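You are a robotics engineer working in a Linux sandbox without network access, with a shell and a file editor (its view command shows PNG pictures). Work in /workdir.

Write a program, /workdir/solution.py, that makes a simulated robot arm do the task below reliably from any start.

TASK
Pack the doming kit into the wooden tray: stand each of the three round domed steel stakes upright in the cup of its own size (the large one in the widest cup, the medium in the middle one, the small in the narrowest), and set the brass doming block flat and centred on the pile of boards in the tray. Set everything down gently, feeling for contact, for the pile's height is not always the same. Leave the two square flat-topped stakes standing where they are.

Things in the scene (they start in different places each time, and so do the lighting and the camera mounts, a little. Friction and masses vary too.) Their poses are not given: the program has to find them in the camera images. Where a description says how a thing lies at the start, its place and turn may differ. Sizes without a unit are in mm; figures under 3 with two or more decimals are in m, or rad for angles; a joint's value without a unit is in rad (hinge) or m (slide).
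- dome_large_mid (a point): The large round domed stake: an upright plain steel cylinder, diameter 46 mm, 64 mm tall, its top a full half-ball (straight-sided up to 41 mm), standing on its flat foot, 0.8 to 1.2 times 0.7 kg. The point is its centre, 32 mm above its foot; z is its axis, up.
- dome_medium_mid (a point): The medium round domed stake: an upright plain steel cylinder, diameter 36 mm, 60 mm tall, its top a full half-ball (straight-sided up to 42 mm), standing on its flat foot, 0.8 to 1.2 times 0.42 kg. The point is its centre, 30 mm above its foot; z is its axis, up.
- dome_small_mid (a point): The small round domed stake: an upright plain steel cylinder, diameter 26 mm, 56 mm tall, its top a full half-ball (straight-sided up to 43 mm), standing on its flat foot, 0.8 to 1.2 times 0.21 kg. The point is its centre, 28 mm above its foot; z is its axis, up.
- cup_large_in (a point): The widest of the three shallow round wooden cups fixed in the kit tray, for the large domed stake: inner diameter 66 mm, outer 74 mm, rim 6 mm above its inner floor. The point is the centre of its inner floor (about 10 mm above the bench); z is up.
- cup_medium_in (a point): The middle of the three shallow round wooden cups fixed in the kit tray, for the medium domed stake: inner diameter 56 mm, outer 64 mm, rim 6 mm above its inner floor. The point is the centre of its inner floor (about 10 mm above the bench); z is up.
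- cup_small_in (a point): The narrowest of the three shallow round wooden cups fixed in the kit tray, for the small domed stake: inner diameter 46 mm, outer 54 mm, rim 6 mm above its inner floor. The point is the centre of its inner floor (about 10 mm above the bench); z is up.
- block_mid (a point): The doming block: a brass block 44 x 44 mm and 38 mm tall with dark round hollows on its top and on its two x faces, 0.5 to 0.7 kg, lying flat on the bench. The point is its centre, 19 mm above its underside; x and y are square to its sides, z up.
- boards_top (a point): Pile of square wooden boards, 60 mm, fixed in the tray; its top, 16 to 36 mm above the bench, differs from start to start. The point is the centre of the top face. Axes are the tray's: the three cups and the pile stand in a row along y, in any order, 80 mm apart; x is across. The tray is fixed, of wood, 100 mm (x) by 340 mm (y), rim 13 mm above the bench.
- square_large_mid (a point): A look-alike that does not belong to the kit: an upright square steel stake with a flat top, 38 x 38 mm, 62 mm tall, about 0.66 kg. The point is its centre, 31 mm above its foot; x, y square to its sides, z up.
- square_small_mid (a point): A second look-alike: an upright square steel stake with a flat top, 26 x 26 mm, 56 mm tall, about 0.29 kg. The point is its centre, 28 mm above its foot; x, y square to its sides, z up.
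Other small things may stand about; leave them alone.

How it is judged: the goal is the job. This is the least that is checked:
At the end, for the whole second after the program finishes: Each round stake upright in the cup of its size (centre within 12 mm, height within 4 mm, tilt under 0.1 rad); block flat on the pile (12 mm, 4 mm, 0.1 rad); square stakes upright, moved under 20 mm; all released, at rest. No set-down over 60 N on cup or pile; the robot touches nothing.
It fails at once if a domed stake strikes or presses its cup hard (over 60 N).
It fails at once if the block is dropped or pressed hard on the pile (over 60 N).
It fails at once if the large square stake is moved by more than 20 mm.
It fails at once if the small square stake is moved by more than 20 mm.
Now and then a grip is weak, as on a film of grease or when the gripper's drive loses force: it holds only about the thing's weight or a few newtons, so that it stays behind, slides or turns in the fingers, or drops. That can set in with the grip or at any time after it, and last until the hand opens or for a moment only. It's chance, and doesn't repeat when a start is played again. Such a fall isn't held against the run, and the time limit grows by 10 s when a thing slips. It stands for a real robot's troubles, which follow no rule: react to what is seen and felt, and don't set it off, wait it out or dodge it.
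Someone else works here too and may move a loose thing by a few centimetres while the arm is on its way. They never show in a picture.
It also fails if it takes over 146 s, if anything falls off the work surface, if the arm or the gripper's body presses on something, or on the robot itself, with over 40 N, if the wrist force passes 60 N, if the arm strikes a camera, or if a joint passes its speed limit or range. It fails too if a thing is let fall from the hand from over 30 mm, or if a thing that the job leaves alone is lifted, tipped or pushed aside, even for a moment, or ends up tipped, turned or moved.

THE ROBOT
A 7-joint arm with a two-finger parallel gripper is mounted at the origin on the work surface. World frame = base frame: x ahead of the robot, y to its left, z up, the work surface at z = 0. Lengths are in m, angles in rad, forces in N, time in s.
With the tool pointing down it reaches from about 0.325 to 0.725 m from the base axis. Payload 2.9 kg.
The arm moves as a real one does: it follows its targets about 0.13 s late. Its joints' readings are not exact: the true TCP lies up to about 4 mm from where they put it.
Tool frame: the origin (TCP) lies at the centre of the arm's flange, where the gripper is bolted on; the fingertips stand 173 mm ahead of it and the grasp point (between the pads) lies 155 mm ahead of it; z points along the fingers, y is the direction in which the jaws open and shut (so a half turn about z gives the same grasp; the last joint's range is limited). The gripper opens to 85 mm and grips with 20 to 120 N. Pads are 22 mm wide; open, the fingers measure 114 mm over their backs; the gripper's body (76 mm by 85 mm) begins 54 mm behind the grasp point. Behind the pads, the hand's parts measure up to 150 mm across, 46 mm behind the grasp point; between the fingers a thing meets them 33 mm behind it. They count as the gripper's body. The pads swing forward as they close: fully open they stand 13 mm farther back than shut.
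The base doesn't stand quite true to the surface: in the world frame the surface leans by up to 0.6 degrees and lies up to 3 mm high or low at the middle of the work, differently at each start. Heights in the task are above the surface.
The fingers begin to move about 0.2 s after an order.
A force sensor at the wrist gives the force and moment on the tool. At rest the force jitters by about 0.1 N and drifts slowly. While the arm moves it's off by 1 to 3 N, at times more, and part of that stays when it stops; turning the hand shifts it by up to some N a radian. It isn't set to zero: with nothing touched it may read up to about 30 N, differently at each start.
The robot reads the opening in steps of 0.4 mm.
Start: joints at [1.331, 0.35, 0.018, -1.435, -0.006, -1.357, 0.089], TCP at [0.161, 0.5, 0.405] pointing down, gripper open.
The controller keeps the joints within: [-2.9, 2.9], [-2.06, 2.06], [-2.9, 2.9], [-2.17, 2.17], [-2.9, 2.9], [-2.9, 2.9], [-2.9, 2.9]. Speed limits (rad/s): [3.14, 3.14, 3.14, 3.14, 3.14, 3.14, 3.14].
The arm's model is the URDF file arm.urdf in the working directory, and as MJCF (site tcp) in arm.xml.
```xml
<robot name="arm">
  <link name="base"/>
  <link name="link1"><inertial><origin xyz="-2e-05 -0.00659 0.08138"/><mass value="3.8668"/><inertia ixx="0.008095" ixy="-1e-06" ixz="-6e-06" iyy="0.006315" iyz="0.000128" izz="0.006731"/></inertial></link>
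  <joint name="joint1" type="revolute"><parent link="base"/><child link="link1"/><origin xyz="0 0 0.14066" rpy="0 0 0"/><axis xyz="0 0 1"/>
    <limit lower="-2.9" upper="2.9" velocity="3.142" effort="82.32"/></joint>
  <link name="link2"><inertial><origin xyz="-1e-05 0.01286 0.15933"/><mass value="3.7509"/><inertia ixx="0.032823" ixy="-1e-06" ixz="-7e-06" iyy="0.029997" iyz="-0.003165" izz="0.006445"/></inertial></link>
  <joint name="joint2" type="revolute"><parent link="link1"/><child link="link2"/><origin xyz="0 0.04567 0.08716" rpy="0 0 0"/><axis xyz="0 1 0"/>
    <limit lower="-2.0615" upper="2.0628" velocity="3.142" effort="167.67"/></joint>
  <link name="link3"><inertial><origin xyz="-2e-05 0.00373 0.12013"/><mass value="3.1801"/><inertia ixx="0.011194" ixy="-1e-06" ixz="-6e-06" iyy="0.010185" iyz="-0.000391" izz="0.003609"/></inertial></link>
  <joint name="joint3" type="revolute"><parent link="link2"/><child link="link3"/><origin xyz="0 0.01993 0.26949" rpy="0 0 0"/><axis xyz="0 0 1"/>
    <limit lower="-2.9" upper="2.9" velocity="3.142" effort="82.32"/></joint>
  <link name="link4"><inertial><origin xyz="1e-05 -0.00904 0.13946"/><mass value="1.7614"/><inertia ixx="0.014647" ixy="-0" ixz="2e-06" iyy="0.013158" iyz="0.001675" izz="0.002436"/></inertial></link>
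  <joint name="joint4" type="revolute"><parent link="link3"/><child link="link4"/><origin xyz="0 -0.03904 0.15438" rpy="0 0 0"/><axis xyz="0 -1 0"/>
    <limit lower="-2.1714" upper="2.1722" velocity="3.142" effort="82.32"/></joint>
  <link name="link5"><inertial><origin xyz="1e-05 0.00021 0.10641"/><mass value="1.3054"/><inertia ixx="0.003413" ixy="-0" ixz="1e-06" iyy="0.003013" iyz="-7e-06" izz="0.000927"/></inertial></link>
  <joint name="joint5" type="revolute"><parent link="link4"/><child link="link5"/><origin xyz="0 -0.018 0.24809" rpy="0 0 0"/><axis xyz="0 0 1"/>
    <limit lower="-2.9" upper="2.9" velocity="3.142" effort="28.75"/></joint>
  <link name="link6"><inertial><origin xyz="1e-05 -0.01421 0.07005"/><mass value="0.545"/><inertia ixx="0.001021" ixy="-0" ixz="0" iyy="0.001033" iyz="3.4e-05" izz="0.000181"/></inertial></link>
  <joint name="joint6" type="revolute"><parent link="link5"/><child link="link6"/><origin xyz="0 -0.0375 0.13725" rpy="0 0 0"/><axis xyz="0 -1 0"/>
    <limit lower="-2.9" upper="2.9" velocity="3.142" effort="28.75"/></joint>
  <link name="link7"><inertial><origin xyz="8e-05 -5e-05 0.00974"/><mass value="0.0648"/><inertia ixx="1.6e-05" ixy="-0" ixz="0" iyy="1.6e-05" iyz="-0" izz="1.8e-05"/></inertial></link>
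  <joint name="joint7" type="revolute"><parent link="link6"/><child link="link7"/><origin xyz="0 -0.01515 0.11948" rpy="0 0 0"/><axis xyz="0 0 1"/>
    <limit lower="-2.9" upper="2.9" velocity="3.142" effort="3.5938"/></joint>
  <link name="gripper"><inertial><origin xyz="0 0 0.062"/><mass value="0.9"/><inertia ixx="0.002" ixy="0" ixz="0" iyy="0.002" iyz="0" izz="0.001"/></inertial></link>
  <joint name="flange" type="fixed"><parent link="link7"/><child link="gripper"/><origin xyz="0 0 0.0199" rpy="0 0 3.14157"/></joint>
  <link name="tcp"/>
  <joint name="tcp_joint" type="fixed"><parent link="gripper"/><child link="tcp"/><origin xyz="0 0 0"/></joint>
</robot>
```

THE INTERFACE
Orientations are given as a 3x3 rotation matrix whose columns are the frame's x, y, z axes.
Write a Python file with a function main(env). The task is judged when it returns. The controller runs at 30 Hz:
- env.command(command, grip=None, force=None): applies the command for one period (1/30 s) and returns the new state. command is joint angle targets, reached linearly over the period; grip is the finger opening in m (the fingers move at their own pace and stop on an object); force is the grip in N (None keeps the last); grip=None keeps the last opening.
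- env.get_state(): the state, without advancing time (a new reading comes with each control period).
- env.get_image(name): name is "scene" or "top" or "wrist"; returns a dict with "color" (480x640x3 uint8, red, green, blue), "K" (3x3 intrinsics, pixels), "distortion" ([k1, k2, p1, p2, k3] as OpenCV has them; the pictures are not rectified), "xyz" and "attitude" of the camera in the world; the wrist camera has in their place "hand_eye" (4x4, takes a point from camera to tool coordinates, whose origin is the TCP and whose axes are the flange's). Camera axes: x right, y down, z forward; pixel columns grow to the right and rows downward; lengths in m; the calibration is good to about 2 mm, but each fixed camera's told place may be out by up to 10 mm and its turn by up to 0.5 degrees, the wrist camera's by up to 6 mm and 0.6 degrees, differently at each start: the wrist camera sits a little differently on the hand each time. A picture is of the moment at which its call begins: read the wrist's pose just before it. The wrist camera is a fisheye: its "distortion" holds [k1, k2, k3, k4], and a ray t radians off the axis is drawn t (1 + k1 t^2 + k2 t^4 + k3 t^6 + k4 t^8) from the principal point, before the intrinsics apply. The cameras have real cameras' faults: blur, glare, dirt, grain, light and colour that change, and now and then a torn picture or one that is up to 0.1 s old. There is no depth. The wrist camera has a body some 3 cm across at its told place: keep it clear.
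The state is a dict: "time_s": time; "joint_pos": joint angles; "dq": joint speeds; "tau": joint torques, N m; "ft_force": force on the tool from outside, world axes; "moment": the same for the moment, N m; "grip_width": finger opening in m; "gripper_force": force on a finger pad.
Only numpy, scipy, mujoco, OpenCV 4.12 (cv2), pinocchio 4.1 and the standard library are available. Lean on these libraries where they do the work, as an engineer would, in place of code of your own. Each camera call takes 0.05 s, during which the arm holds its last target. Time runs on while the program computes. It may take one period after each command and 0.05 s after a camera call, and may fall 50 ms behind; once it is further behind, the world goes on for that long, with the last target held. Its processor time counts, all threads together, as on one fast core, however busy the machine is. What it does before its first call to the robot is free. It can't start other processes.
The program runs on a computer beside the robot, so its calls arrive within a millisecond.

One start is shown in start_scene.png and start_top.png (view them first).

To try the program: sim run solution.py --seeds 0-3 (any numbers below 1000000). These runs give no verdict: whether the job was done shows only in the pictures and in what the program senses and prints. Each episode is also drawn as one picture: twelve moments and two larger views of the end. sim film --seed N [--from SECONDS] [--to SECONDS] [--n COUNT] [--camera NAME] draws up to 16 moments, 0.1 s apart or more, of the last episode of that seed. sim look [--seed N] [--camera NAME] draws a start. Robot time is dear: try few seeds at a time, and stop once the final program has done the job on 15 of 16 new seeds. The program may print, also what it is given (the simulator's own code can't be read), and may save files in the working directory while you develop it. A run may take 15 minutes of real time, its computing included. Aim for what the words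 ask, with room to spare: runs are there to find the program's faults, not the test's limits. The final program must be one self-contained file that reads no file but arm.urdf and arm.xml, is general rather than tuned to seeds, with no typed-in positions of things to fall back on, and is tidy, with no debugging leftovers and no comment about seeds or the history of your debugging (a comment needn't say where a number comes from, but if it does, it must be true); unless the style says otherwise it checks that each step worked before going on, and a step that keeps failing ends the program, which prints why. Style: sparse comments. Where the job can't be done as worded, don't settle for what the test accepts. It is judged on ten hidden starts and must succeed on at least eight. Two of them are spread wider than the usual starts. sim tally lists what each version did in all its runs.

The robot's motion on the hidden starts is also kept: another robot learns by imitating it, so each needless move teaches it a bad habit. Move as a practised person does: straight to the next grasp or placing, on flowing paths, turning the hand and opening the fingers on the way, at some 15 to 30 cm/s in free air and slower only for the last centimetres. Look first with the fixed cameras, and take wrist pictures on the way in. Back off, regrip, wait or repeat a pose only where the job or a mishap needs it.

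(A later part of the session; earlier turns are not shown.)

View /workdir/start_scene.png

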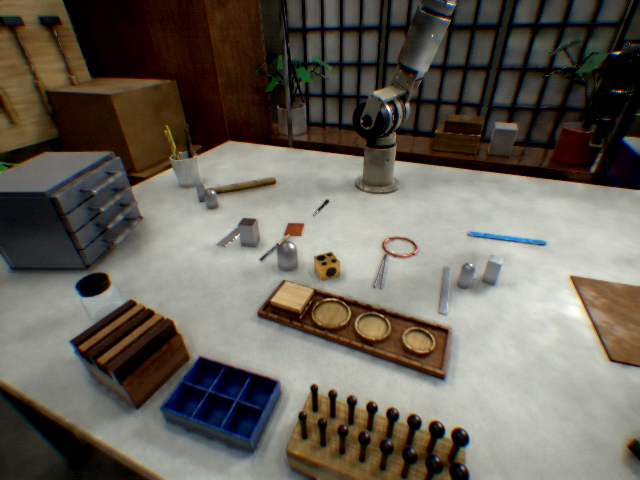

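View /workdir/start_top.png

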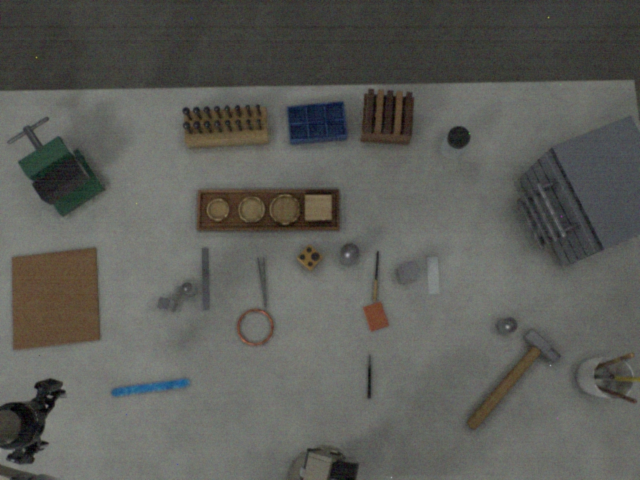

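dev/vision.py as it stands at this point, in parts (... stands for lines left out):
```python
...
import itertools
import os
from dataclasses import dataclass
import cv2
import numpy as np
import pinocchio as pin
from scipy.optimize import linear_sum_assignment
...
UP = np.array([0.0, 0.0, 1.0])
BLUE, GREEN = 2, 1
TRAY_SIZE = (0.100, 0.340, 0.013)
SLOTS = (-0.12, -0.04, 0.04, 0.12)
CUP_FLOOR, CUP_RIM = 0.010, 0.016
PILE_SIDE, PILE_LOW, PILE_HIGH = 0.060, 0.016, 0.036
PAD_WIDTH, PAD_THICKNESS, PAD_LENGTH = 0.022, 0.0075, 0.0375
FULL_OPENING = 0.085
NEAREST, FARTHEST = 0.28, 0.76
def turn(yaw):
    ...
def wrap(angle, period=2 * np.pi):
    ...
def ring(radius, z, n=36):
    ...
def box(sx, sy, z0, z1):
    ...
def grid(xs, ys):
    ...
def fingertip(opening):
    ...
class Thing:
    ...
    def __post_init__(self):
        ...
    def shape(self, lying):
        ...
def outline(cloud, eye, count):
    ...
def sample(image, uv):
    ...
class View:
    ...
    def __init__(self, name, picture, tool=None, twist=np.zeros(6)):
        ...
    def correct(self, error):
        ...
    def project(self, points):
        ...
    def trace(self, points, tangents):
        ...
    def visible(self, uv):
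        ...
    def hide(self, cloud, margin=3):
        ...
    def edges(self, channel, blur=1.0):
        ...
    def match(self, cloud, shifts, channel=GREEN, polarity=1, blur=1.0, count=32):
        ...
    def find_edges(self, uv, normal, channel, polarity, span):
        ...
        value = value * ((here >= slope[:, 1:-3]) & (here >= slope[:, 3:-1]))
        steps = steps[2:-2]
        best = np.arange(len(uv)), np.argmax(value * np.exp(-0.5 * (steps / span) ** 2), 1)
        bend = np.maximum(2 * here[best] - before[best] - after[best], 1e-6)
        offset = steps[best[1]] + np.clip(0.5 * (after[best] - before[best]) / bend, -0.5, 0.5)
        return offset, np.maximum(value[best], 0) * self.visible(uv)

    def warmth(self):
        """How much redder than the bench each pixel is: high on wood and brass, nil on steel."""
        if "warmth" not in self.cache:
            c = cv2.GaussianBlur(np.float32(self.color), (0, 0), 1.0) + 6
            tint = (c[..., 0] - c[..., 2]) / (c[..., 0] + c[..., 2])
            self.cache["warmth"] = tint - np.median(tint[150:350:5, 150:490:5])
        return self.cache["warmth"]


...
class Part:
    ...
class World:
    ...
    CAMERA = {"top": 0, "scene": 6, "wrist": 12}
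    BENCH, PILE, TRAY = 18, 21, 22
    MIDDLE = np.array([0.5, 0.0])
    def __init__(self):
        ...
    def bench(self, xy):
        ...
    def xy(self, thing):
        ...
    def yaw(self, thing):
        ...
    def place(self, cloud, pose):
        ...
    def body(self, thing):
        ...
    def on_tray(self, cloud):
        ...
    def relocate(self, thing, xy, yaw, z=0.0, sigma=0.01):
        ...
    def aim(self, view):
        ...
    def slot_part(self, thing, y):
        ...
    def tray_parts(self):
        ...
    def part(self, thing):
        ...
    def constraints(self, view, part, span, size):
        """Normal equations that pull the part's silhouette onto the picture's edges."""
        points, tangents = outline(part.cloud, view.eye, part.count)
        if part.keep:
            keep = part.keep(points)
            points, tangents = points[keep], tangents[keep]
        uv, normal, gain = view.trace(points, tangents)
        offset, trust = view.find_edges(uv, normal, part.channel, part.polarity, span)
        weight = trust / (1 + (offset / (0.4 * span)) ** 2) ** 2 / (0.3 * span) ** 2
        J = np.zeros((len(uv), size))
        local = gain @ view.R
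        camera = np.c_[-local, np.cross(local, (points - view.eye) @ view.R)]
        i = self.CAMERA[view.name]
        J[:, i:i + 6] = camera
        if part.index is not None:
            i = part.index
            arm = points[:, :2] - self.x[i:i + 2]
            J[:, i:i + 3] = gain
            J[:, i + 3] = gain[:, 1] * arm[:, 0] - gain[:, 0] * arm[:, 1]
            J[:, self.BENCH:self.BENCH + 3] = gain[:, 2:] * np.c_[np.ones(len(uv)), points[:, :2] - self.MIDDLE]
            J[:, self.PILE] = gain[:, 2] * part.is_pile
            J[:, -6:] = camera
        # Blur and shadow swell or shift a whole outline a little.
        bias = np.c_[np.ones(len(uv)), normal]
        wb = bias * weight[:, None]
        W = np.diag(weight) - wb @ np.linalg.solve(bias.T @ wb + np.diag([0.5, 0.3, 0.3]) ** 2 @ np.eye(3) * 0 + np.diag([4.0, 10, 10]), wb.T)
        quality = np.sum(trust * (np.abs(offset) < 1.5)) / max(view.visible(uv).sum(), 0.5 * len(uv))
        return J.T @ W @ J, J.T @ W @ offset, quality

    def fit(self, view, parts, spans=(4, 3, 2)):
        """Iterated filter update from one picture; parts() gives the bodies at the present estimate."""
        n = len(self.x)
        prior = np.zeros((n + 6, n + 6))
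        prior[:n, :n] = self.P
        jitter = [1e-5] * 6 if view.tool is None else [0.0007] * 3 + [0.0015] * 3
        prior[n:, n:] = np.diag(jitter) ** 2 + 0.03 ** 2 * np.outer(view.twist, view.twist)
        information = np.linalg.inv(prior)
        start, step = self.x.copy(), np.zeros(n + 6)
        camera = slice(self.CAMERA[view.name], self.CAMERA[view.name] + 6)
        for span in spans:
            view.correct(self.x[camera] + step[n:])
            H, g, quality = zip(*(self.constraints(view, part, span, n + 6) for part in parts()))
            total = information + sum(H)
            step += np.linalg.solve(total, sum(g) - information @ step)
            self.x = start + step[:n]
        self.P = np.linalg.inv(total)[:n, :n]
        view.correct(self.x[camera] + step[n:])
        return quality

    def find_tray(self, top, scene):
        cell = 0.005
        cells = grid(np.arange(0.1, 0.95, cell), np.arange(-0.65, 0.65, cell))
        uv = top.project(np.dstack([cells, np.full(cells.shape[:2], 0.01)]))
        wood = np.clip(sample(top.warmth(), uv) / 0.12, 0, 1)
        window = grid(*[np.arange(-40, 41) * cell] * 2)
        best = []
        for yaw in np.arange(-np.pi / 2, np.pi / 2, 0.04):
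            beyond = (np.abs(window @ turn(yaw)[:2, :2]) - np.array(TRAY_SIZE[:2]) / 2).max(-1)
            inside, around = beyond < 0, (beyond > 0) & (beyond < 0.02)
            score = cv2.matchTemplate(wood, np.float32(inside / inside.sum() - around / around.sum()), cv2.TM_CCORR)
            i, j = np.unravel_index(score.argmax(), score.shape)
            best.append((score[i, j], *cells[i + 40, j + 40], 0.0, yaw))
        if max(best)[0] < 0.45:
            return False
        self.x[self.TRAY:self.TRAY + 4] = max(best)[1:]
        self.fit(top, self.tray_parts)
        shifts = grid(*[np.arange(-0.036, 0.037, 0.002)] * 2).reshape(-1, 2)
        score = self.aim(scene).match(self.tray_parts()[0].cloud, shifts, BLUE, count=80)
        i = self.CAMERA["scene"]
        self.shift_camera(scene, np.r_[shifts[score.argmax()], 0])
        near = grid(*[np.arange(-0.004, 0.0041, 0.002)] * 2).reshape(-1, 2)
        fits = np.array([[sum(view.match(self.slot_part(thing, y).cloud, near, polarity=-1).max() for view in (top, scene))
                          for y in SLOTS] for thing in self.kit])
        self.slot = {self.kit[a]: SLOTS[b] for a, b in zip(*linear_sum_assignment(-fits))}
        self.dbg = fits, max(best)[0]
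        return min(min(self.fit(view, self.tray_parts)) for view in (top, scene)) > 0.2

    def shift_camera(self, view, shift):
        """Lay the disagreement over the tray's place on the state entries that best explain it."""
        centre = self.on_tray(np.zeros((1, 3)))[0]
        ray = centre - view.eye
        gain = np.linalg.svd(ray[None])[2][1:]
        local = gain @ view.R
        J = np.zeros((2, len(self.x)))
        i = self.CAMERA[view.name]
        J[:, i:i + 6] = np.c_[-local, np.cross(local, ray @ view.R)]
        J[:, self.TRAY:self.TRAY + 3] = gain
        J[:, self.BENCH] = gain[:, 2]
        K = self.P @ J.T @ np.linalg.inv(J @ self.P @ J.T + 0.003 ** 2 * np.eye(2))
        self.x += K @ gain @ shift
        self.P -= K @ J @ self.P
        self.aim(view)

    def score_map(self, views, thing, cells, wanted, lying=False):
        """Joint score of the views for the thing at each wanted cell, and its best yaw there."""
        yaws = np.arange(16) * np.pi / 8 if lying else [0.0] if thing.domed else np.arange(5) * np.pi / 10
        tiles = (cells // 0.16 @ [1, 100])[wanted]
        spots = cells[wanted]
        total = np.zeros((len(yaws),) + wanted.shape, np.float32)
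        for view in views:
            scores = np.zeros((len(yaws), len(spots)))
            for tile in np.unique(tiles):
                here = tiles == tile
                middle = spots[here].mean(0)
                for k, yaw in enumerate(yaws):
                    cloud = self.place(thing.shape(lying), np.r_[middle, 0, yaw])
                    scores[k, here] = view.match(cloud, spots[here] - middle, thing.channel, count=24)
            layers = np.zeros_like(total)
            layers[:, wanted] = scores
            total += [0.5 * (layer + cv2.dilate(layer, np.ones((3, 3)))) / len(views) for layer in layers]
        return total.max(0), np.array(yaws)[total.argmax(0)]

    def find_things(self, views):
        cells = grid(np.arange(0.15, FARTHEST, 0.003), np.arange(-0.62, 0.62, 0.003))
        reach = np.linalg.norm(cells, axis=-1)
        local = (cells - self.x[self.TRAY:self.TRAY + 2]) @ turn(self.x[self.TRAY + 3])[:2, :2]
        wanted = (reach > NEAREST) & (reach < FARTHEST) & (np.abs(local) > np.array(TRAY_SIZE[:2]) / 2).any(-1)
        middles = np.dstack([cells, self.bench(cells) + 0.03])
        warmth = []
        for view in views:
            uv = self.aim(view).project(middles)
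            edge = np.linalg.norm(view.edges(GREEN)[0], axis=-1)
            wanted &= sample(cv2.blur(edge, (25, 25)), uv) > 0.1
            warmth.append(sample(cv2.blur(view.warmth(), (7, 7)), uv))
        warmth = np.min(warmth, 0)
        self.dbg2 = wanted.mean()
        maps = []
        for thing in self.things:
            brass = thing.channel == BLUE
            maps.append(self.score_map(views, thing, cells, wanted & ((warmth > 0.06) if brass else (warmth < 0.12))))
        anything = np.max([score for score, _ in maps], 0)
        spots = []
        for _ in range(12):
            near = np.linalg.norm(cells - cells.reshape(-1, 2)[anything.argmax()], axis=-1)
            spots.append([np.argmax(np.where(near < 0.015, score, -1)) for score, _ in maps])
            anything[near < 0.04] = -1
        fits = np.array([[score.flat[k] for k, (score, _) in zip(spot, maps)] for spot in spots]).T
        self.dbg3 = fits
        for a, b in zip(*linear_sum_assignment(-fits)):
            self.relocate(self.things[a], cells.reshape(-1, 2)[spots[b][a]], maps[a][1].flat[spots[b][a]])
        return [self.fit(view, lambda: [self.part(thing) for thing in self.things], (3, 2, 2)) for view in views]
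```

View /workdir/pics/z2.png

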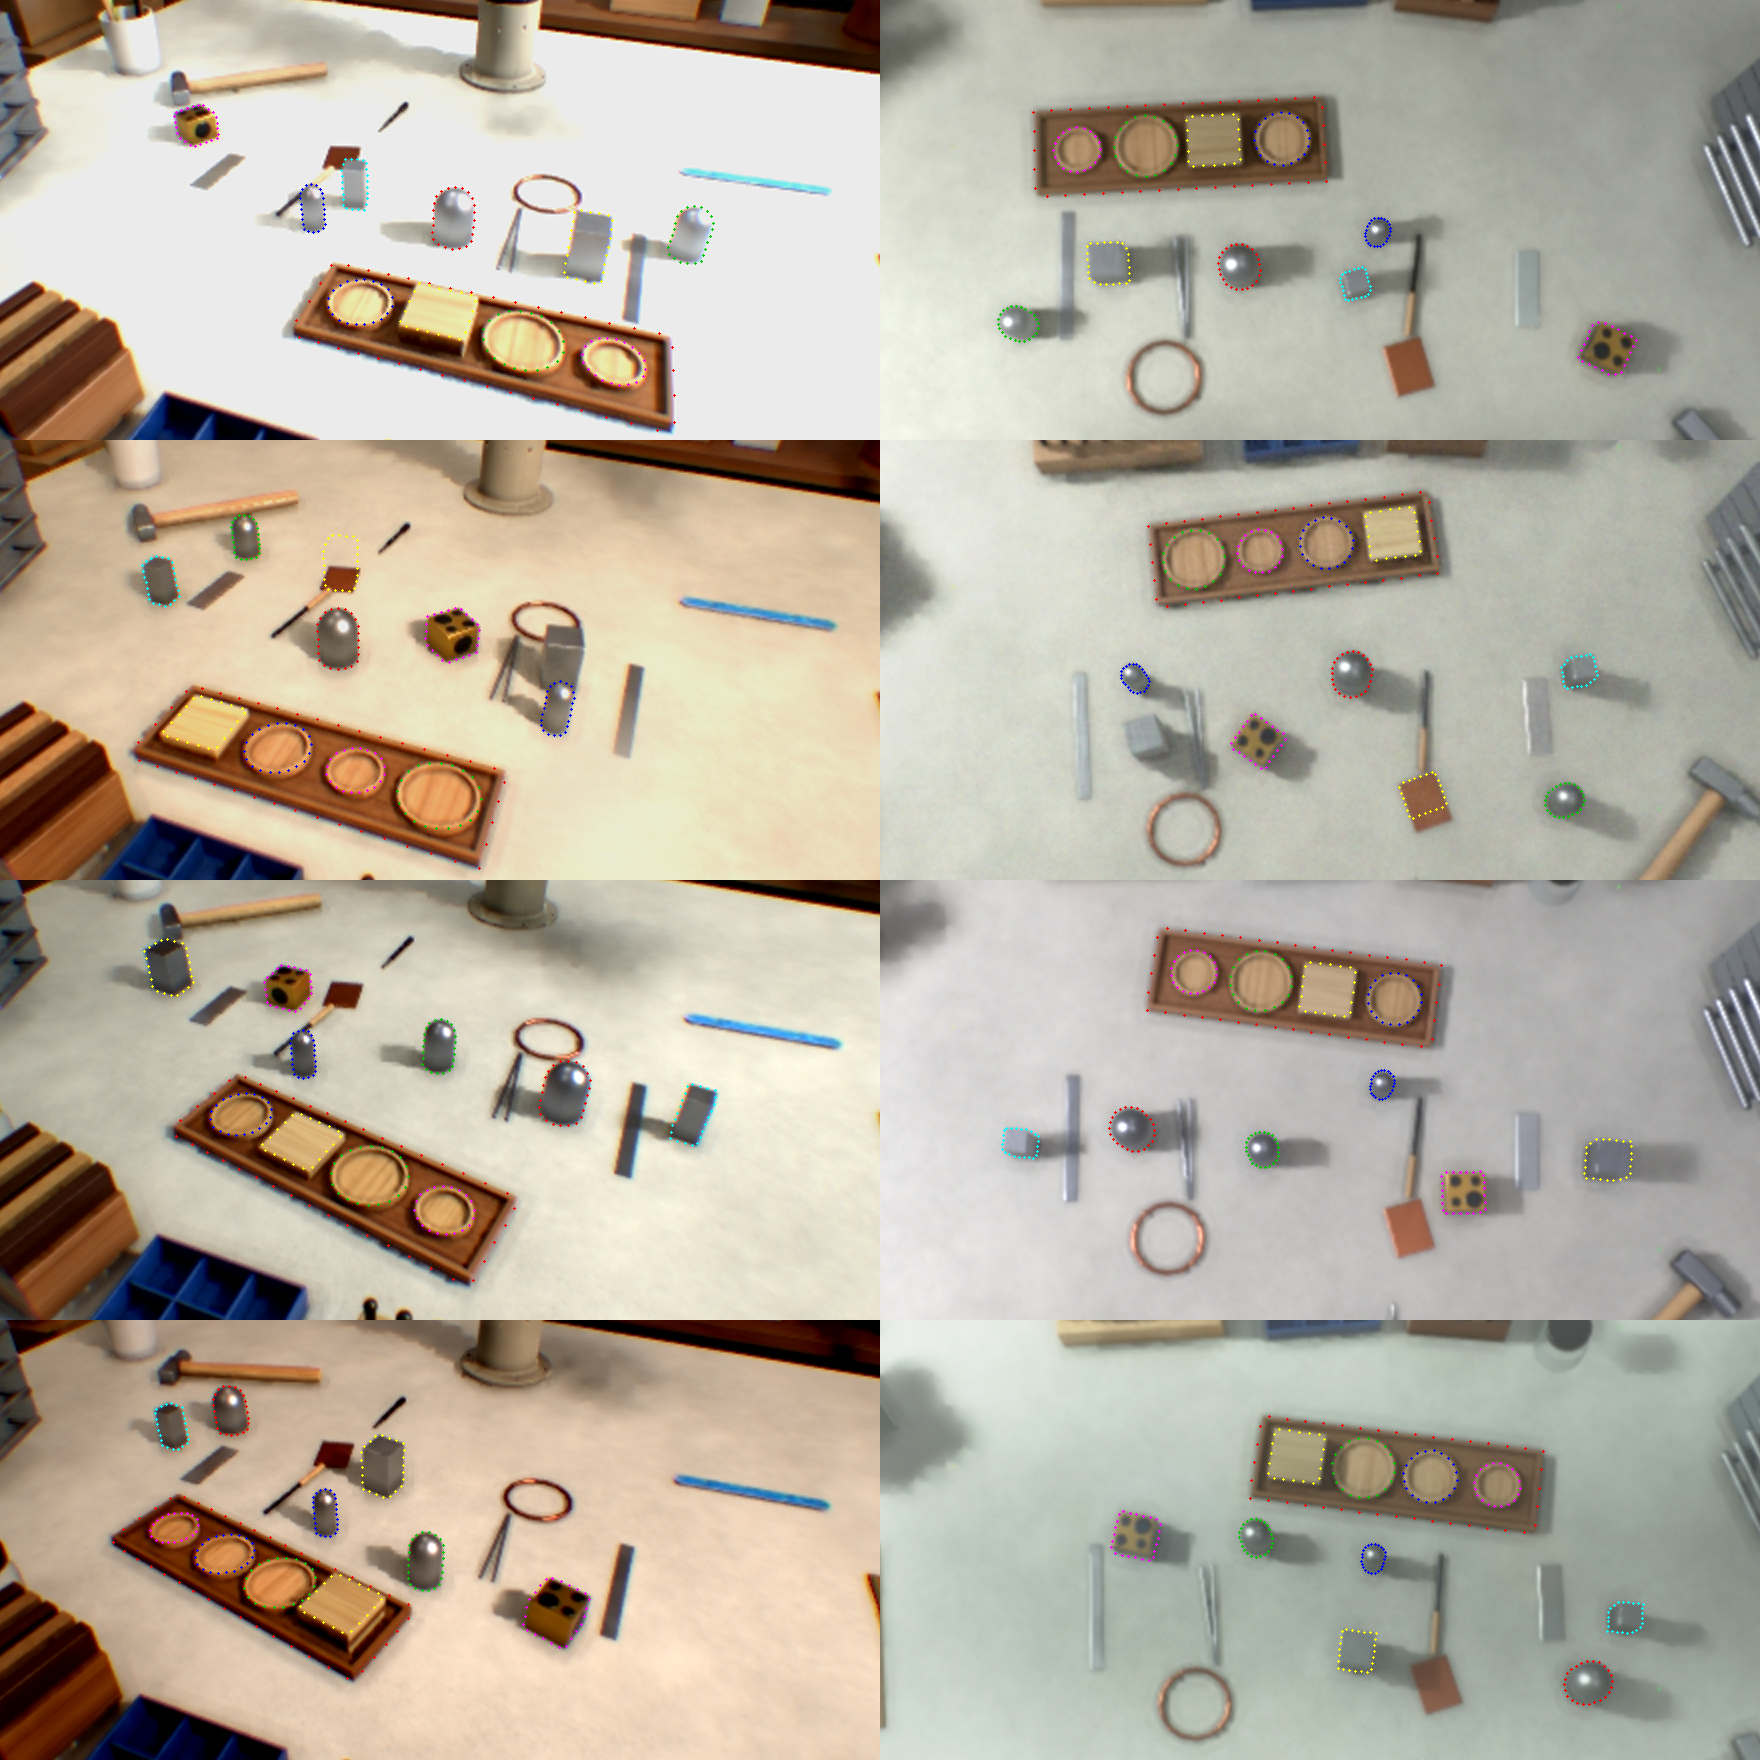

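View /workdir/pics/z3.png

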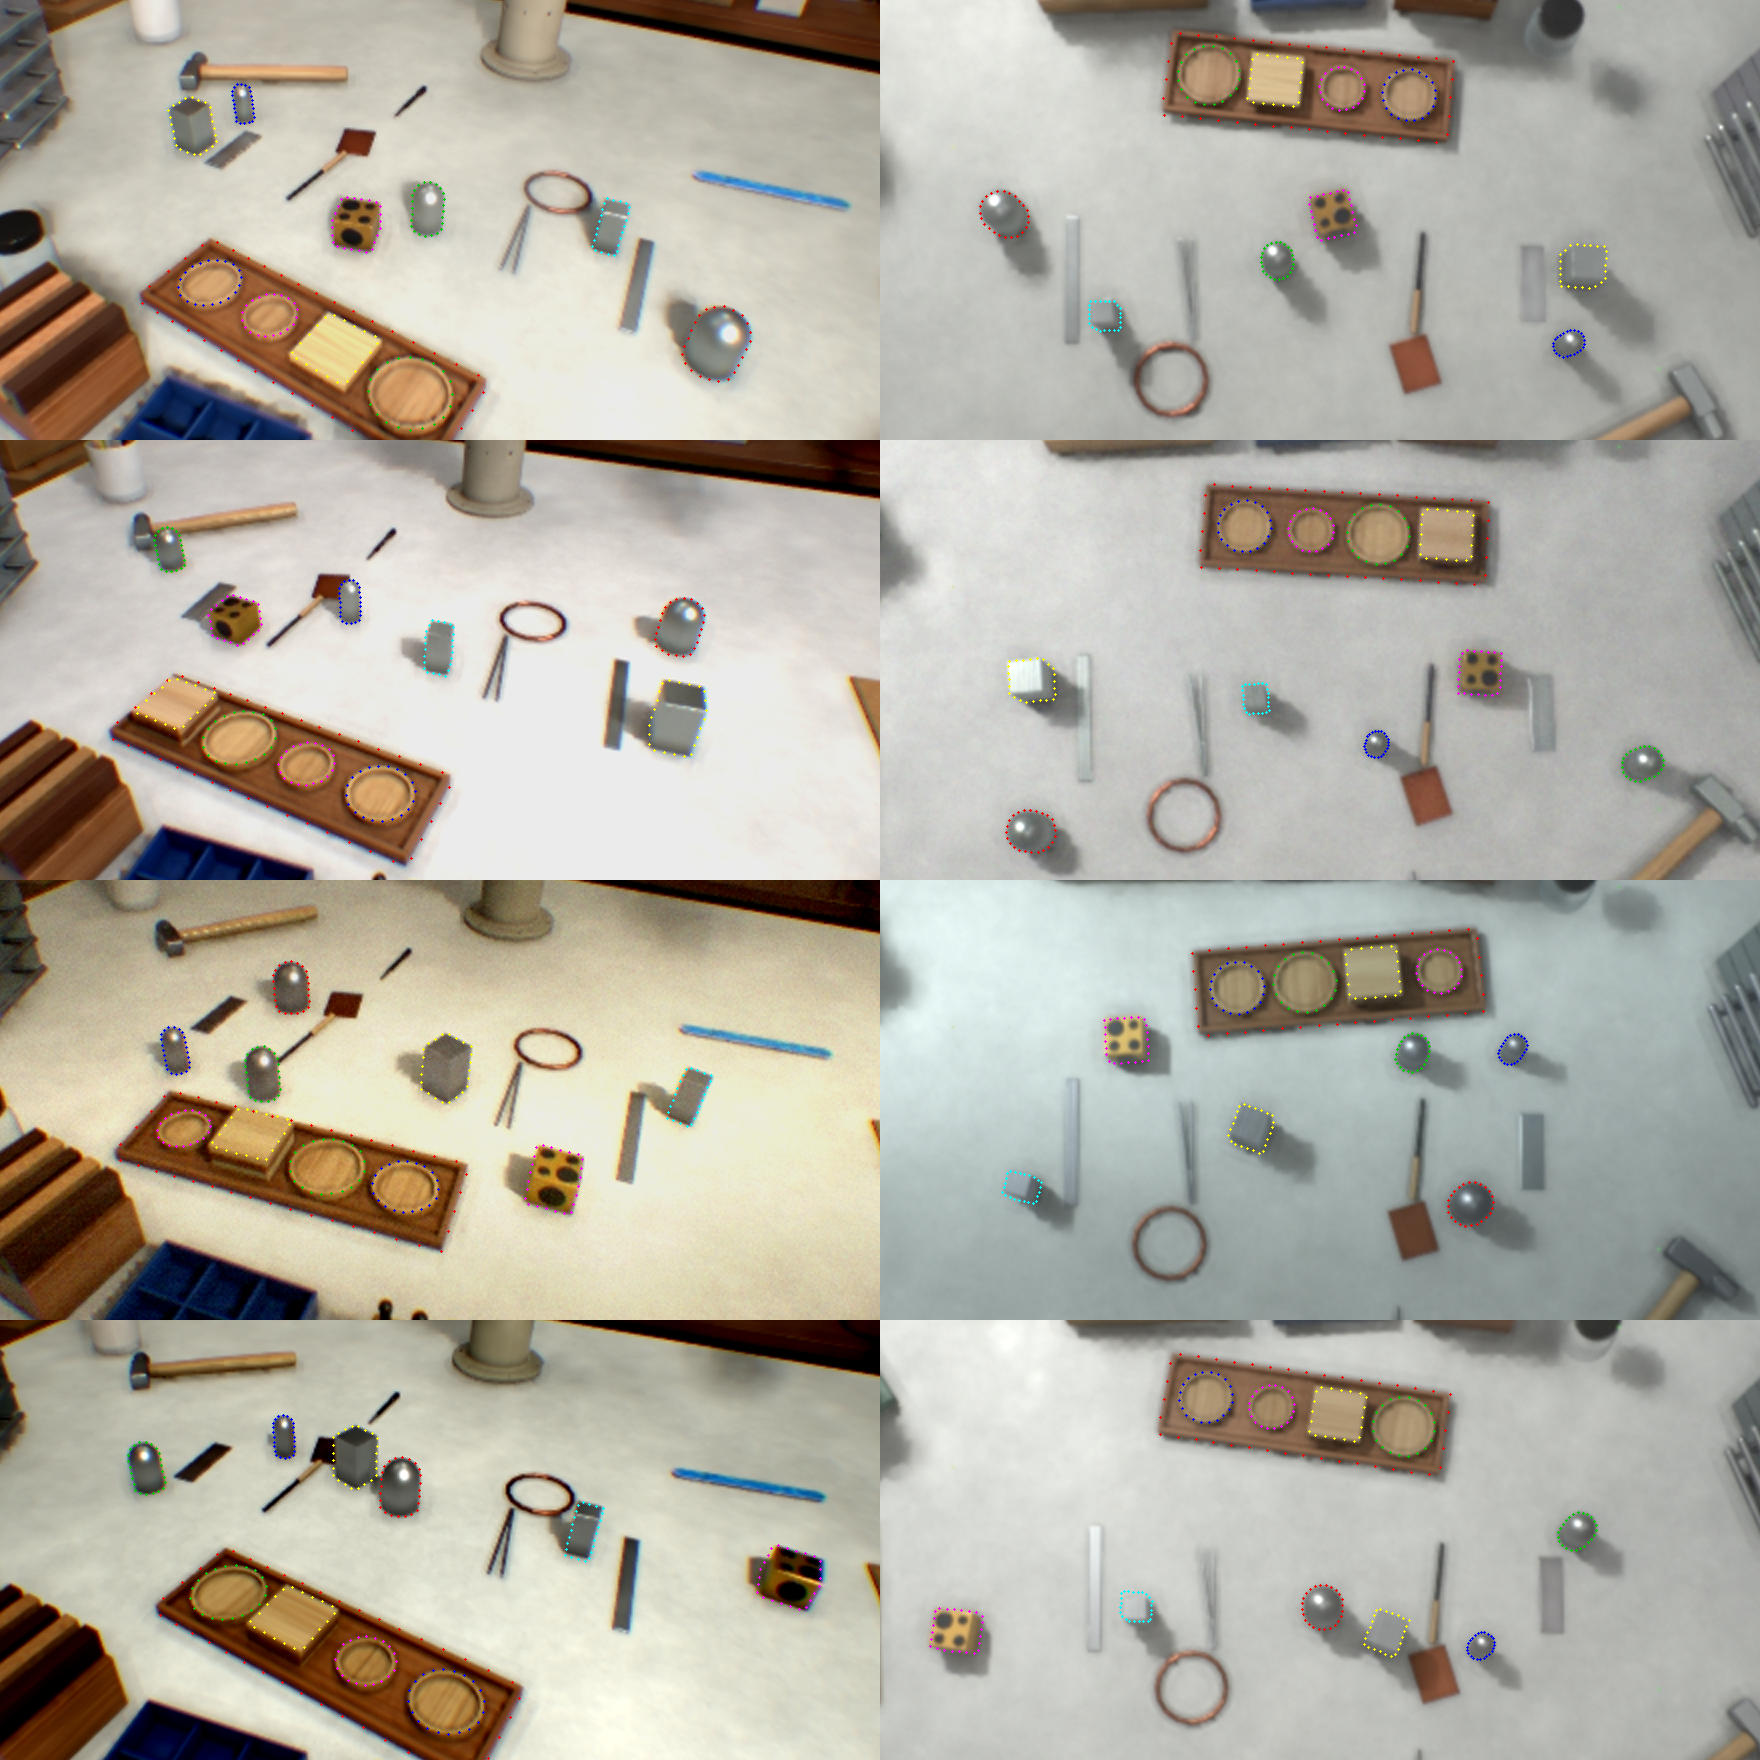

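```bash
cd /workdir; python - <<'E'
s=open('dev/vision.py').read()
a=s.index('    def shift_camera'); b=s.index('    def score_map')
s=s[:a]+s[b:]
s=s.replace('''        i = self.CAMERA["scene"]
        self.shift_camera(scene, np.r_[shifts[score.argmax()], 0])
''','''        self.fit(scene, self.tray_parts, (3,), shifts[score.argmax()])
        self.aim(top)
''')
s=s.replace('def fit(self, view, parts, spans=(4, 3, 2)):','def fit(self, view, parts, spans=(4, 3, 2), shift=(0, 0)):')
s=s.replace('''        for span in spans:
            view''','''        step[camera][:3] = -np.r_[shift, 0] @ view.R
        self.x = start + step[:n]
        for span in spans:
            view''')
s=s.replace(" + np.diag([0.5, 0.3, 0.3]) ** 2 @ np.eye(3) * 0","")
a=s.index('        middles = np.dstack'); b=s.index('        anything = np.max')
s=s[:a]+'''        top, scene = (self.aim(view) for view in views)

        def at(view, image, height):
            return sample(image, view.project(np.float32(np.dstack([cells, self.bench(cells) + height]))))

        shade = cv2.blur(scene.shade(), (5, 5))
        wanted &= np.minimum(at(scene, shade, 0.008), at(scene, shade, 0.025)) > 0.07
        wanted &= at(top, cv2.dilate(cv2.blur(np.abs(top.shade()), (5, 5)), np.ones((15, 15))), 0.03) > 0.06
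        warm_top, warm_scene = (at(view, cv2.blur(view.warmth(), (7, 7)), 0.03) for view in views)
        grey = cv2.GaussianBlur(np.float32(top.color[..., 1]), (0, 0), 0.8) + 5
        glint = grey / cv2.morphologyEx(grey, cv2.MORPH_OPEN, np.ones((7, 7))) - 1
        glint = at(top, cv2.dilate(glint, np.ones((7, 7))), 0.055)
        self.dbg2 = wanted.mean()
        self.dbg4 = cells, glint, warm_top, warm_scene, at(scene, shade, 0.008), at(scene, shade, 0.025), at(top, cv2.dilate(cv2.blur(np.abs(top.shade()), (5, 5)), np.ones((15, 15))), 0.03)
        maps = []
        for thing in self.things:
            brass = thing.channel == BLUE
            score, yaw = self.score_map(views, thing, cells, wanted & ((warm_top > 0.06) if brass else (warm_top < 0.12)))
            if brass:
                score += 0.5 * np.minimum(warm_top, warm_scene).clip(0, 0.3)
            elif thing.domed:
                score += 0.3 * (glint.clip(0, 0.5) - 0.25)
            maps.append((score, yaw))
'''+s[b:]
s=s.replace('''    def warmth(self):''','''    def shade(self):
        """By what share each pixel is darker than the bench around it."""
        if "shade" not in self.cache:
            grey = cv2.GaussianBlur(np.float32(self.color[..., GREEN]), (0, 0), 1.0) + 3
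            small = cv2.medianBlur(np.uint8(grey[2::4, 2::4].clip(0, 255)), 5)
            bench = cv2.blur(np.float32(cv2.morphologyEx(small, cv2.MORPH_CLOSE, np.ones((15, 15)))), (5, 5))
            self.cache["shade"] = 1 - grey / cv2.resize(bench, grey.shape[::-1])
        return self.cache["shade"]

    def warmth(self):''')
open('dev/vision.py','w').write(s)
s=open('dev/t1.py').read()
s=s.replace("    P=[","""    c=w.dbg4[0]; ks=[np.linalg.norm(c-w.xy(t),axis=-1).argmin() for t in w.things]
    print('  ',*[n+str(m.ravel()[ks]) for n,m in zip('glint wt ws s1 s2 st'.split(),w.dbg4[1:])])
    P=[""")
open('dev/t1.py','w').write(s)
E
OMP_NUM_THREADS=1 python dev/t1.py $(seq 0 19)
```

```text
0 True 0.31 1.33 0.83 0.12 pile 0.0215 tray [ 0.67 -0.14 -0.   -0.15]
  fit [0.64 0.67 0.51 0.58 0.47 0.46] margin [0.4  0.28 0.3  0.13 0.24 0.22] q [0.59 0.66 0.52 0.56 0.49 0.48]
   glint[1.2  1.46 0.8  0.68 0.   0.03] wt[-0.03 -0.03 -0.03  0.22 -0.03 -0.04] ws[ 0.06 -0.02 -0.01  0.31 -0.01 -0.01] s1[0.5  0.52 0.53 0.57 0.5  0.58] s2[0.61 0.48 0.5  0.54 0.49 0.47] st[0.51 0.47 0.43 0.62 0.3  0.36]
1 True 0.26 1.48 0.83 0.13 pile 0.0221 tray [ 0.67  0.02 -0.    0.13]
  fit [0.66 0.63 0.64 0.68 0.54 0.54] margin [0.43 0.34 0.3  0.26 0.36 0.24] q [0.59 0.6  0.64 0.63 0.56 0.54]
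   glint[0.86 0.66 0.38 0.26 0.02 0.02] wt[-0.01 -0.01 -0.01  0.21 -0.02 -0.02] ws[-0.08 -0.05 -0.02  0.64 -0.05 -0.05] s1[0.52 0.55 0.56 0.66 0.57 0.59] s2[0.52 0.54 0.57 0.74 0.51 0.54] st[0.51 0.49 0.46 0.56 0.41 0.45]
2 True 0.22 1.21 0.82 0.13 pile 0.0237 tray [ 0.62  0.02  0.   -0.12]
  fit [0.77 0.61 0.57 0.78 0.47 0.38] margin [0.51 0.23 0.31 0.36 0.24 0.14] q [0.69 0.6  0.55 0.66 0.53 0.45]
   glint[1.09 1.24 0.71 0.61 0.03 0.02] wt[-0.01 -0.01 -0.01  0.33 -0.02 -0.01] ws[-0.01  0.09  0.1   0.63  0.08  0.03] s1[0.53 0.43 0.48 0.66 0.46 0.5 ] s2[0.55 0.45 0.46 0.47 0.49 0.46] st[0.48 0.53 0.48 0.72 0.43 0.45]
3 True 0.2 1.22 0.88 0.12 pile 0.0296 tray [ 0.67 -0.09  0.    0.03]
  fit [0.59 0.58 0.52 0.63 0.38 0.45] margin [0.41 0.27 0.32 0.35 0.22 0.24] q [0.58 0.54 0.52 0.58 0.41 0.48]
   glint[0.75 1.29 0.75 0.44 0.01 0.03] wt[-0.   -0.02 -0.02  0.23 -0.03 -0.03] ws[0.14 0.04 0.   0.57 0.02 0.01] s1[0.45 0.56 0.57 0.45 0.55 0.62] s2[0.52 0.61 0.52 0.63 0.55 0.59] st[0.44 0.53 0.44 0.63 0.42 0.38]
4 True 0.25 1.39 0.87 0.14 pile 0.0199 tray [ 0.68  0.02 -0.   -0.13]
  fit [0.59 0.51 0.57 0.72 0.45 0.5 ] margin [0.41 0.26 0.34 0.31 0.19 0.23] q [0.57 0.51 0.55 0.67 0.49 0.57]
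   glint[0.93 1.06 0.74 0.34 0.02 0.02] wt[ 0.   -0.01 -0.01  0.28 -0.03 -0.05] ws[-0.01 -0.02  0.01  0.68 -0.03 -0.03] s1[0.58 0.64 0.65 0.86 0.53 0.62] s2[0.66 0.58 0.59 0.71 0.5  0.55] st[0.5  0.52 0.47 0.61 0.38 0.4 ]
5 True 0.23 1.23 0.88 0.13 pile 0.0268 tray [ 0.64  0.06 -0.   -0.07]
  fit [0.63 0.68 0.57 0.72 0.45 0.49] margin [0.42 0.39 0.26 0.28 0.25 0.18] q [0.59 0.63 0.56 0.66 0.49 0.51]
   glint[1.37 0.99 0.5  0.77 0.01 0.01] wt[-0.02 -0.01 -0.02  0.27 -0.03 -0.02] ws[-0.01 -0.01 -0.05  0.65 -0.01 -0.03] s1[0.6  0.6  0.62 0.56 0.56 0.55] s2[0.6  0.62 0.59 0.62 0.51 0.46] st[0.54 0.5  0.45 0.61 0.4  0.43]
6 True 0.23 1.44 0.82 0.17 pile 0.0327 tray [ 0.63 -0.11  0.   -0.03]
  fit [0.7  0.47 0.52 0.66 0.33 0.5 ] margin [0.43 0.24 0.31 0.22 0.09 0.25] q [0.66 0.45 0.52 0.6  0.37 0.53]
   glint[0.92 0.81 0.46 0.59 0.04 0.07] wt[-0.01 -0.01 -0.02  0.3  -0.01 -0.02] ws[ 0.03  0.01 -0.    0.58 -0.01  0.02] s1[0.42 0.4  0.46 0.45 0.44 0.48] s2[0.5  0.46 0.42 0.68 0.41 0.43] st[0.46 0.43 0.46 0.73 0.39 0.32]
7 True 0.24 1.28 0.86 0.13 pile 0.0281 tray [ 0.68 -0.01  0.   -0.08]
  fit [0.7  0.56 0.7  0.71 0.55 0.49] margin [0.45 0.28 0.36 0.33 0.29 0.21] q [0.65 0.55 0.68 0.67 0.61 0.6 ]
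   glint[1.29 0.89 0.57 0.74 0.01 0.05] wt[-0.02 -0.01 -0.02  0.28 -0.02 -0.02] ws[0.21 0.05 0.04 0.6  0.05 0.  ] s1[0.71 0.66 0.67 0.62 0.7  0.66] s2[0.84 0.73 0.65 0.74 0.67 0.63] st[0.56 0.53 0.43 0.7  0.4  0.44]
8 True 0.24 1.09 0.85 0.08 pile 0.0267 tray [0.62 0.14 0.   0.08]
  fit [0.54 0.49 0.49 0.63 0.49 0.36] margin [0.36 0.25 0.22 0.29 0.27 0.15] q [0.54 0.4  0.49 0.67 0.58 0.43]
   glint[1.17 0.76 1.03 0.63 0.04 0.03] wt[-0.05 -0.04 -0.04  0.19 -0.05 -0.05] ws[ 0.01 -0.01  0.    0.52  0.03 -0.  ] s1[0.29 0.23 0.32 0.66 0.27 0.33] s2[0.41 0.28 0.34 0.55 0.32 0.28] st[0.51 0.45 0.44 0.71 0.35 0.36]
9 True 0.23 1.28 0.85 0.13 pile 0.0218 tray [ 0.68  0.02 -0.    0.08]
  fit [0.69 0.65 0.43 0.72 0.32 0.5 ] margin [0.41 0.28 0.12 0.3  0.11 0.22] q [0.65 0.6  0.45 0.64 0.37 0.52]
   glint[0.82 0.98 0.37 0.41 0.04 0.03] wt[-0.04 -0.04 -0.04  0.21 -0.05 -0.04] ws[-0.02 -0.03 -0.05  0.47 -0.03 -0.01] s1[0.52 0.51 0.46 0.58 0.53 0.53] s2[0.53 0.47 0.46 0.65 0.55 0.48] st[0.52 0.45 0.47 0.67 0.44 0.39]
10 True 0.23 1.3 0.84 0.12 pile 0.0195 tray [ 0.65  0.02 -0.   -0.11]
  fit [0.6  0.64 0.55 0.75 0.55 0.45] margin [0.4  0.39 0.29 0.32 0.27 0.22] q [0.57 0.61 0.54 0.66 0.59 0.58]
   glint[1.26 1.22 0.89 0.6  0.02 0.01] wt[-0.05 -0.05 -0.04  0.27 -0.06 -0.06] ws[-0.05 -0.05 -0.03  0.68 -0.05 -0.03] s1[0.57 0.6  0.64 0.73 0.57 0.62] s2[0.63 0.59 0.61 0.67 0.54 0.56] st[0.59 0.54 0.46 0.62 0.37 0.46]
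11 True 0.25 1.38 0.88 0.13 pile 0.0314 tray [ 0.61 -0.09  0.   -0.14]
  fit [0.69 0.62 0.58 0.62 0.44 0.52] margin [0.47 0.27 0.45 0.2  0.16 0.27] q [0.62 0.58 0.54 0.67 0.52 0.55]
   glint[0.58 0.72 0.63 0.36 0.01 0.05] wt[-0.02 -0.02 -0.01  0.16 -0.03 -0.03] ws[-0.01  0.    0.03  0.59  0.    0.02] s1[0.47 0.56 0.53 0.67 0.53 0.56] s2[0.46 0.58 0.55 0.83 0.5  0.48] st[0.41 0.43 0.42 0.52 0.31 0.34]
12 True 0.18 1.11 0.78 0.11 pile 0.0212 tray [ 0.7 -0.   0.  -0.1]
  fit [0.55 0.56 0.51 0.72 0.49 0.33] margin [0.33 0.26 0.3  0.36 0.26 0.08] q [0.53 0.51 0.5  0.62 0.52 0.37]
   glint[0.89 0.86 0.85 0.56 0.01 0.02] wt[-0.01 -0.01 -0.01  0.24 -0.02 -0.02] ws[-0.08 -0.02 -0.03  0.44 -0.02 -0.03] s1[0.36 0.33 0.38 0.63 0.34 0.36] s2[0.31 0.28 0.33 0.59 0.32 0.34] st[0.45 0.46 0.37 0.64 0.32 0.46]
13 True 0.27 1.28 0.85 0.12 pile 0.0298 tray [ 0.68 -0.03  0.   -0.08]
  fit [0.65 0.57 0.55 0.73 0.38 0.42] margin [0.41 0.3  0.28 0.36 0.15 0.17] q [0.61 0.52 0.51 0.64 0.45 0.46]
   glint[1.24 1.21 0.59 0.51 0.03 0.04] wt[-0.02 -0.02 -0.01  0.27 -0.02 -0.02] ws[-0.02 -0.01 -0.    0.56 -0.01 -0.  ] s1[0.41 0.46 0.43 0.56 0.37 0.43] s2[0.45 0.42 0.36 0.69 0.36 0.4 ] st[0.47 0.42 0.44 0.65 0.39 0.43]
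14 True 0.25 1.33 0.86 0.11 pile 0.0342 tray [ 0.66 -0.03  0.    0.11]
  fit [0.75 0.65 0.64 0.65 0.52 0.35] margin [0.56 0.33 0.42 0.27 0.32 0.11] q [0.71 0.64 0.6  0.55 0.53 0.42]
   glint[1.01 0.8  0.48 0.64 0.02 0.01] wt[-0.02 -0.02 -0.02  0.29 -0.02 -0.03] ws[-0.01  0.02  0.02  0.52 -0.    0.01] s1[0.53 0.56 0.54 0.65 0.5  0.5 ] s2[0.5  0.58 0.51 0.55 0.5  0.47] st[0.52 0.49 0.43 0.51 0.44 0.47]
15 True 0.26 1.35 0.85 0.12 pile 0.0257 tray [ 0.67  0.03 -0.   -0.14]
  fit [0.66 0.71 0.65 0.67 0.37 0.29] margin [0.49 0.33 0.36 0.38 0.15 0.03] q [0.62 0.67 0.62 0.58 0.42 0.23]
   glint[1.09 0.86 0.66 0.65 0.01 0.04] wt[-0.01 -0.01 -0.01  0.3  -0.01 -0.01] ws[-0.02 -0.02 -0.01  0.62 -0.   -0.02] s1[0.53 0.51 0.61 0.81 0.57 0.59] s2[0.56 0.52 0.56 0.71 0.56 0.51] st[0.51 0.47 0.43 0.56 0.38 0.4 ]
16 True 0.29 1.41 0.8 0.12 pile 0.0227 tray [ 0.67 -0.   -0.   -0.04]
  fit [0.72 0.64 0.56 0.43 0.26 0.45] margin [0.41 0.31 0.28 0.04 0.07 0.17] q [0.67 0.59 0.51 0.36 0.28 0.52]
   glint[1.5  1.05 0.77 0.75 0.01 0.03] wt[-0.03 -0.02 -0.01  0.23 -0.02 -0.03] ws[-0.06  0.01  0.01  0.28 -0.02  0.01] s1[0.52 0.48 0.49 0.6  0.27 0.53] s2[0.48 0.5  0.5  0.38 0.27 0.46] st[0.49 0.49 0.43 0.61 0.42 0.42]
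17 True 0.26 1.58 0.87 0.15 pile 0.0175 tray [ 0.65 -0.02 -0.   -0.04]
  fit [0.73 0.65 0.66 0.67 0.41 0.57] margin [0.46 0.35 0.41 0.25 0.27 0.34] q [0.68 0.62 0.64 0.67 0.52 0.6 ]
   glint[1.56 1.3  1.   0.49 0.01 0.  ] wt[-0.02 -0.02 -0.02  0.27 -0.02 -0.02] ws[ 0.05  0.   -0.01  0.62 -0.02 -0.01] s1[0.58 0.54 0.56 0.52 0.48 0.57] s2[0.69 0.61 0.55 0.57 0.48 0.53] st[0.59 0.55 0.48 0.73 0.4  0.43]
18 True 0.23 1.21 0.86 0.12 pile 0.0282 tray [ 0.68  0.05  0.   -0.13]
  fit [0.7  0.6  0.59 0.6  0.52 0.52] margin [0.46 0.25 0.36 0.24 0.32 0.25] q [0.63 0.59 0.55 0.59 0.55 0.56]
   glint[1.06 0.67 0.48 0.55 0.01 0.02] wt[-0.06 -0.05 -0.05  0.26 -0.07 -0.06] ws[ 0.04 -0.01 -0.02  0.65  0.01  0.02] s1[0.62 0.53 0.57 0.89 0.56 0.62] s2[0.64 0.57 0.54 0.71 0.58 0.58] st[0.52 0.52 0.47 0.6  0.43 0.39]
19 True 0.23 1.25 0.85 0.12 pile 0.0283 tray [ 0.67  0.03  0.   -0.13]
  fit [0.61 0.66 0.7  0.61 0.45 0.47] margin [0.39 0.34 0.53 0.21 0.35 0.27] q [0.59 0.6  0.65 0.55 0.47 0.5 ]
   glint[1.23 1.26 1.14 0.47 0.02 0.01] wt[-0.02 -0.03 -0.02  0.26 -0.03 -0.02] ws[ 0.07  0.   -0.01  0.39  0.01  0.  ] s1[0.55 0.55 0.54 0.51 0.49 0.51] s2[0.67 0.53 0.5  0.62 0.5  0.48] st[0.51 0.43 0.43 0.36 0.42 0.44]
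```

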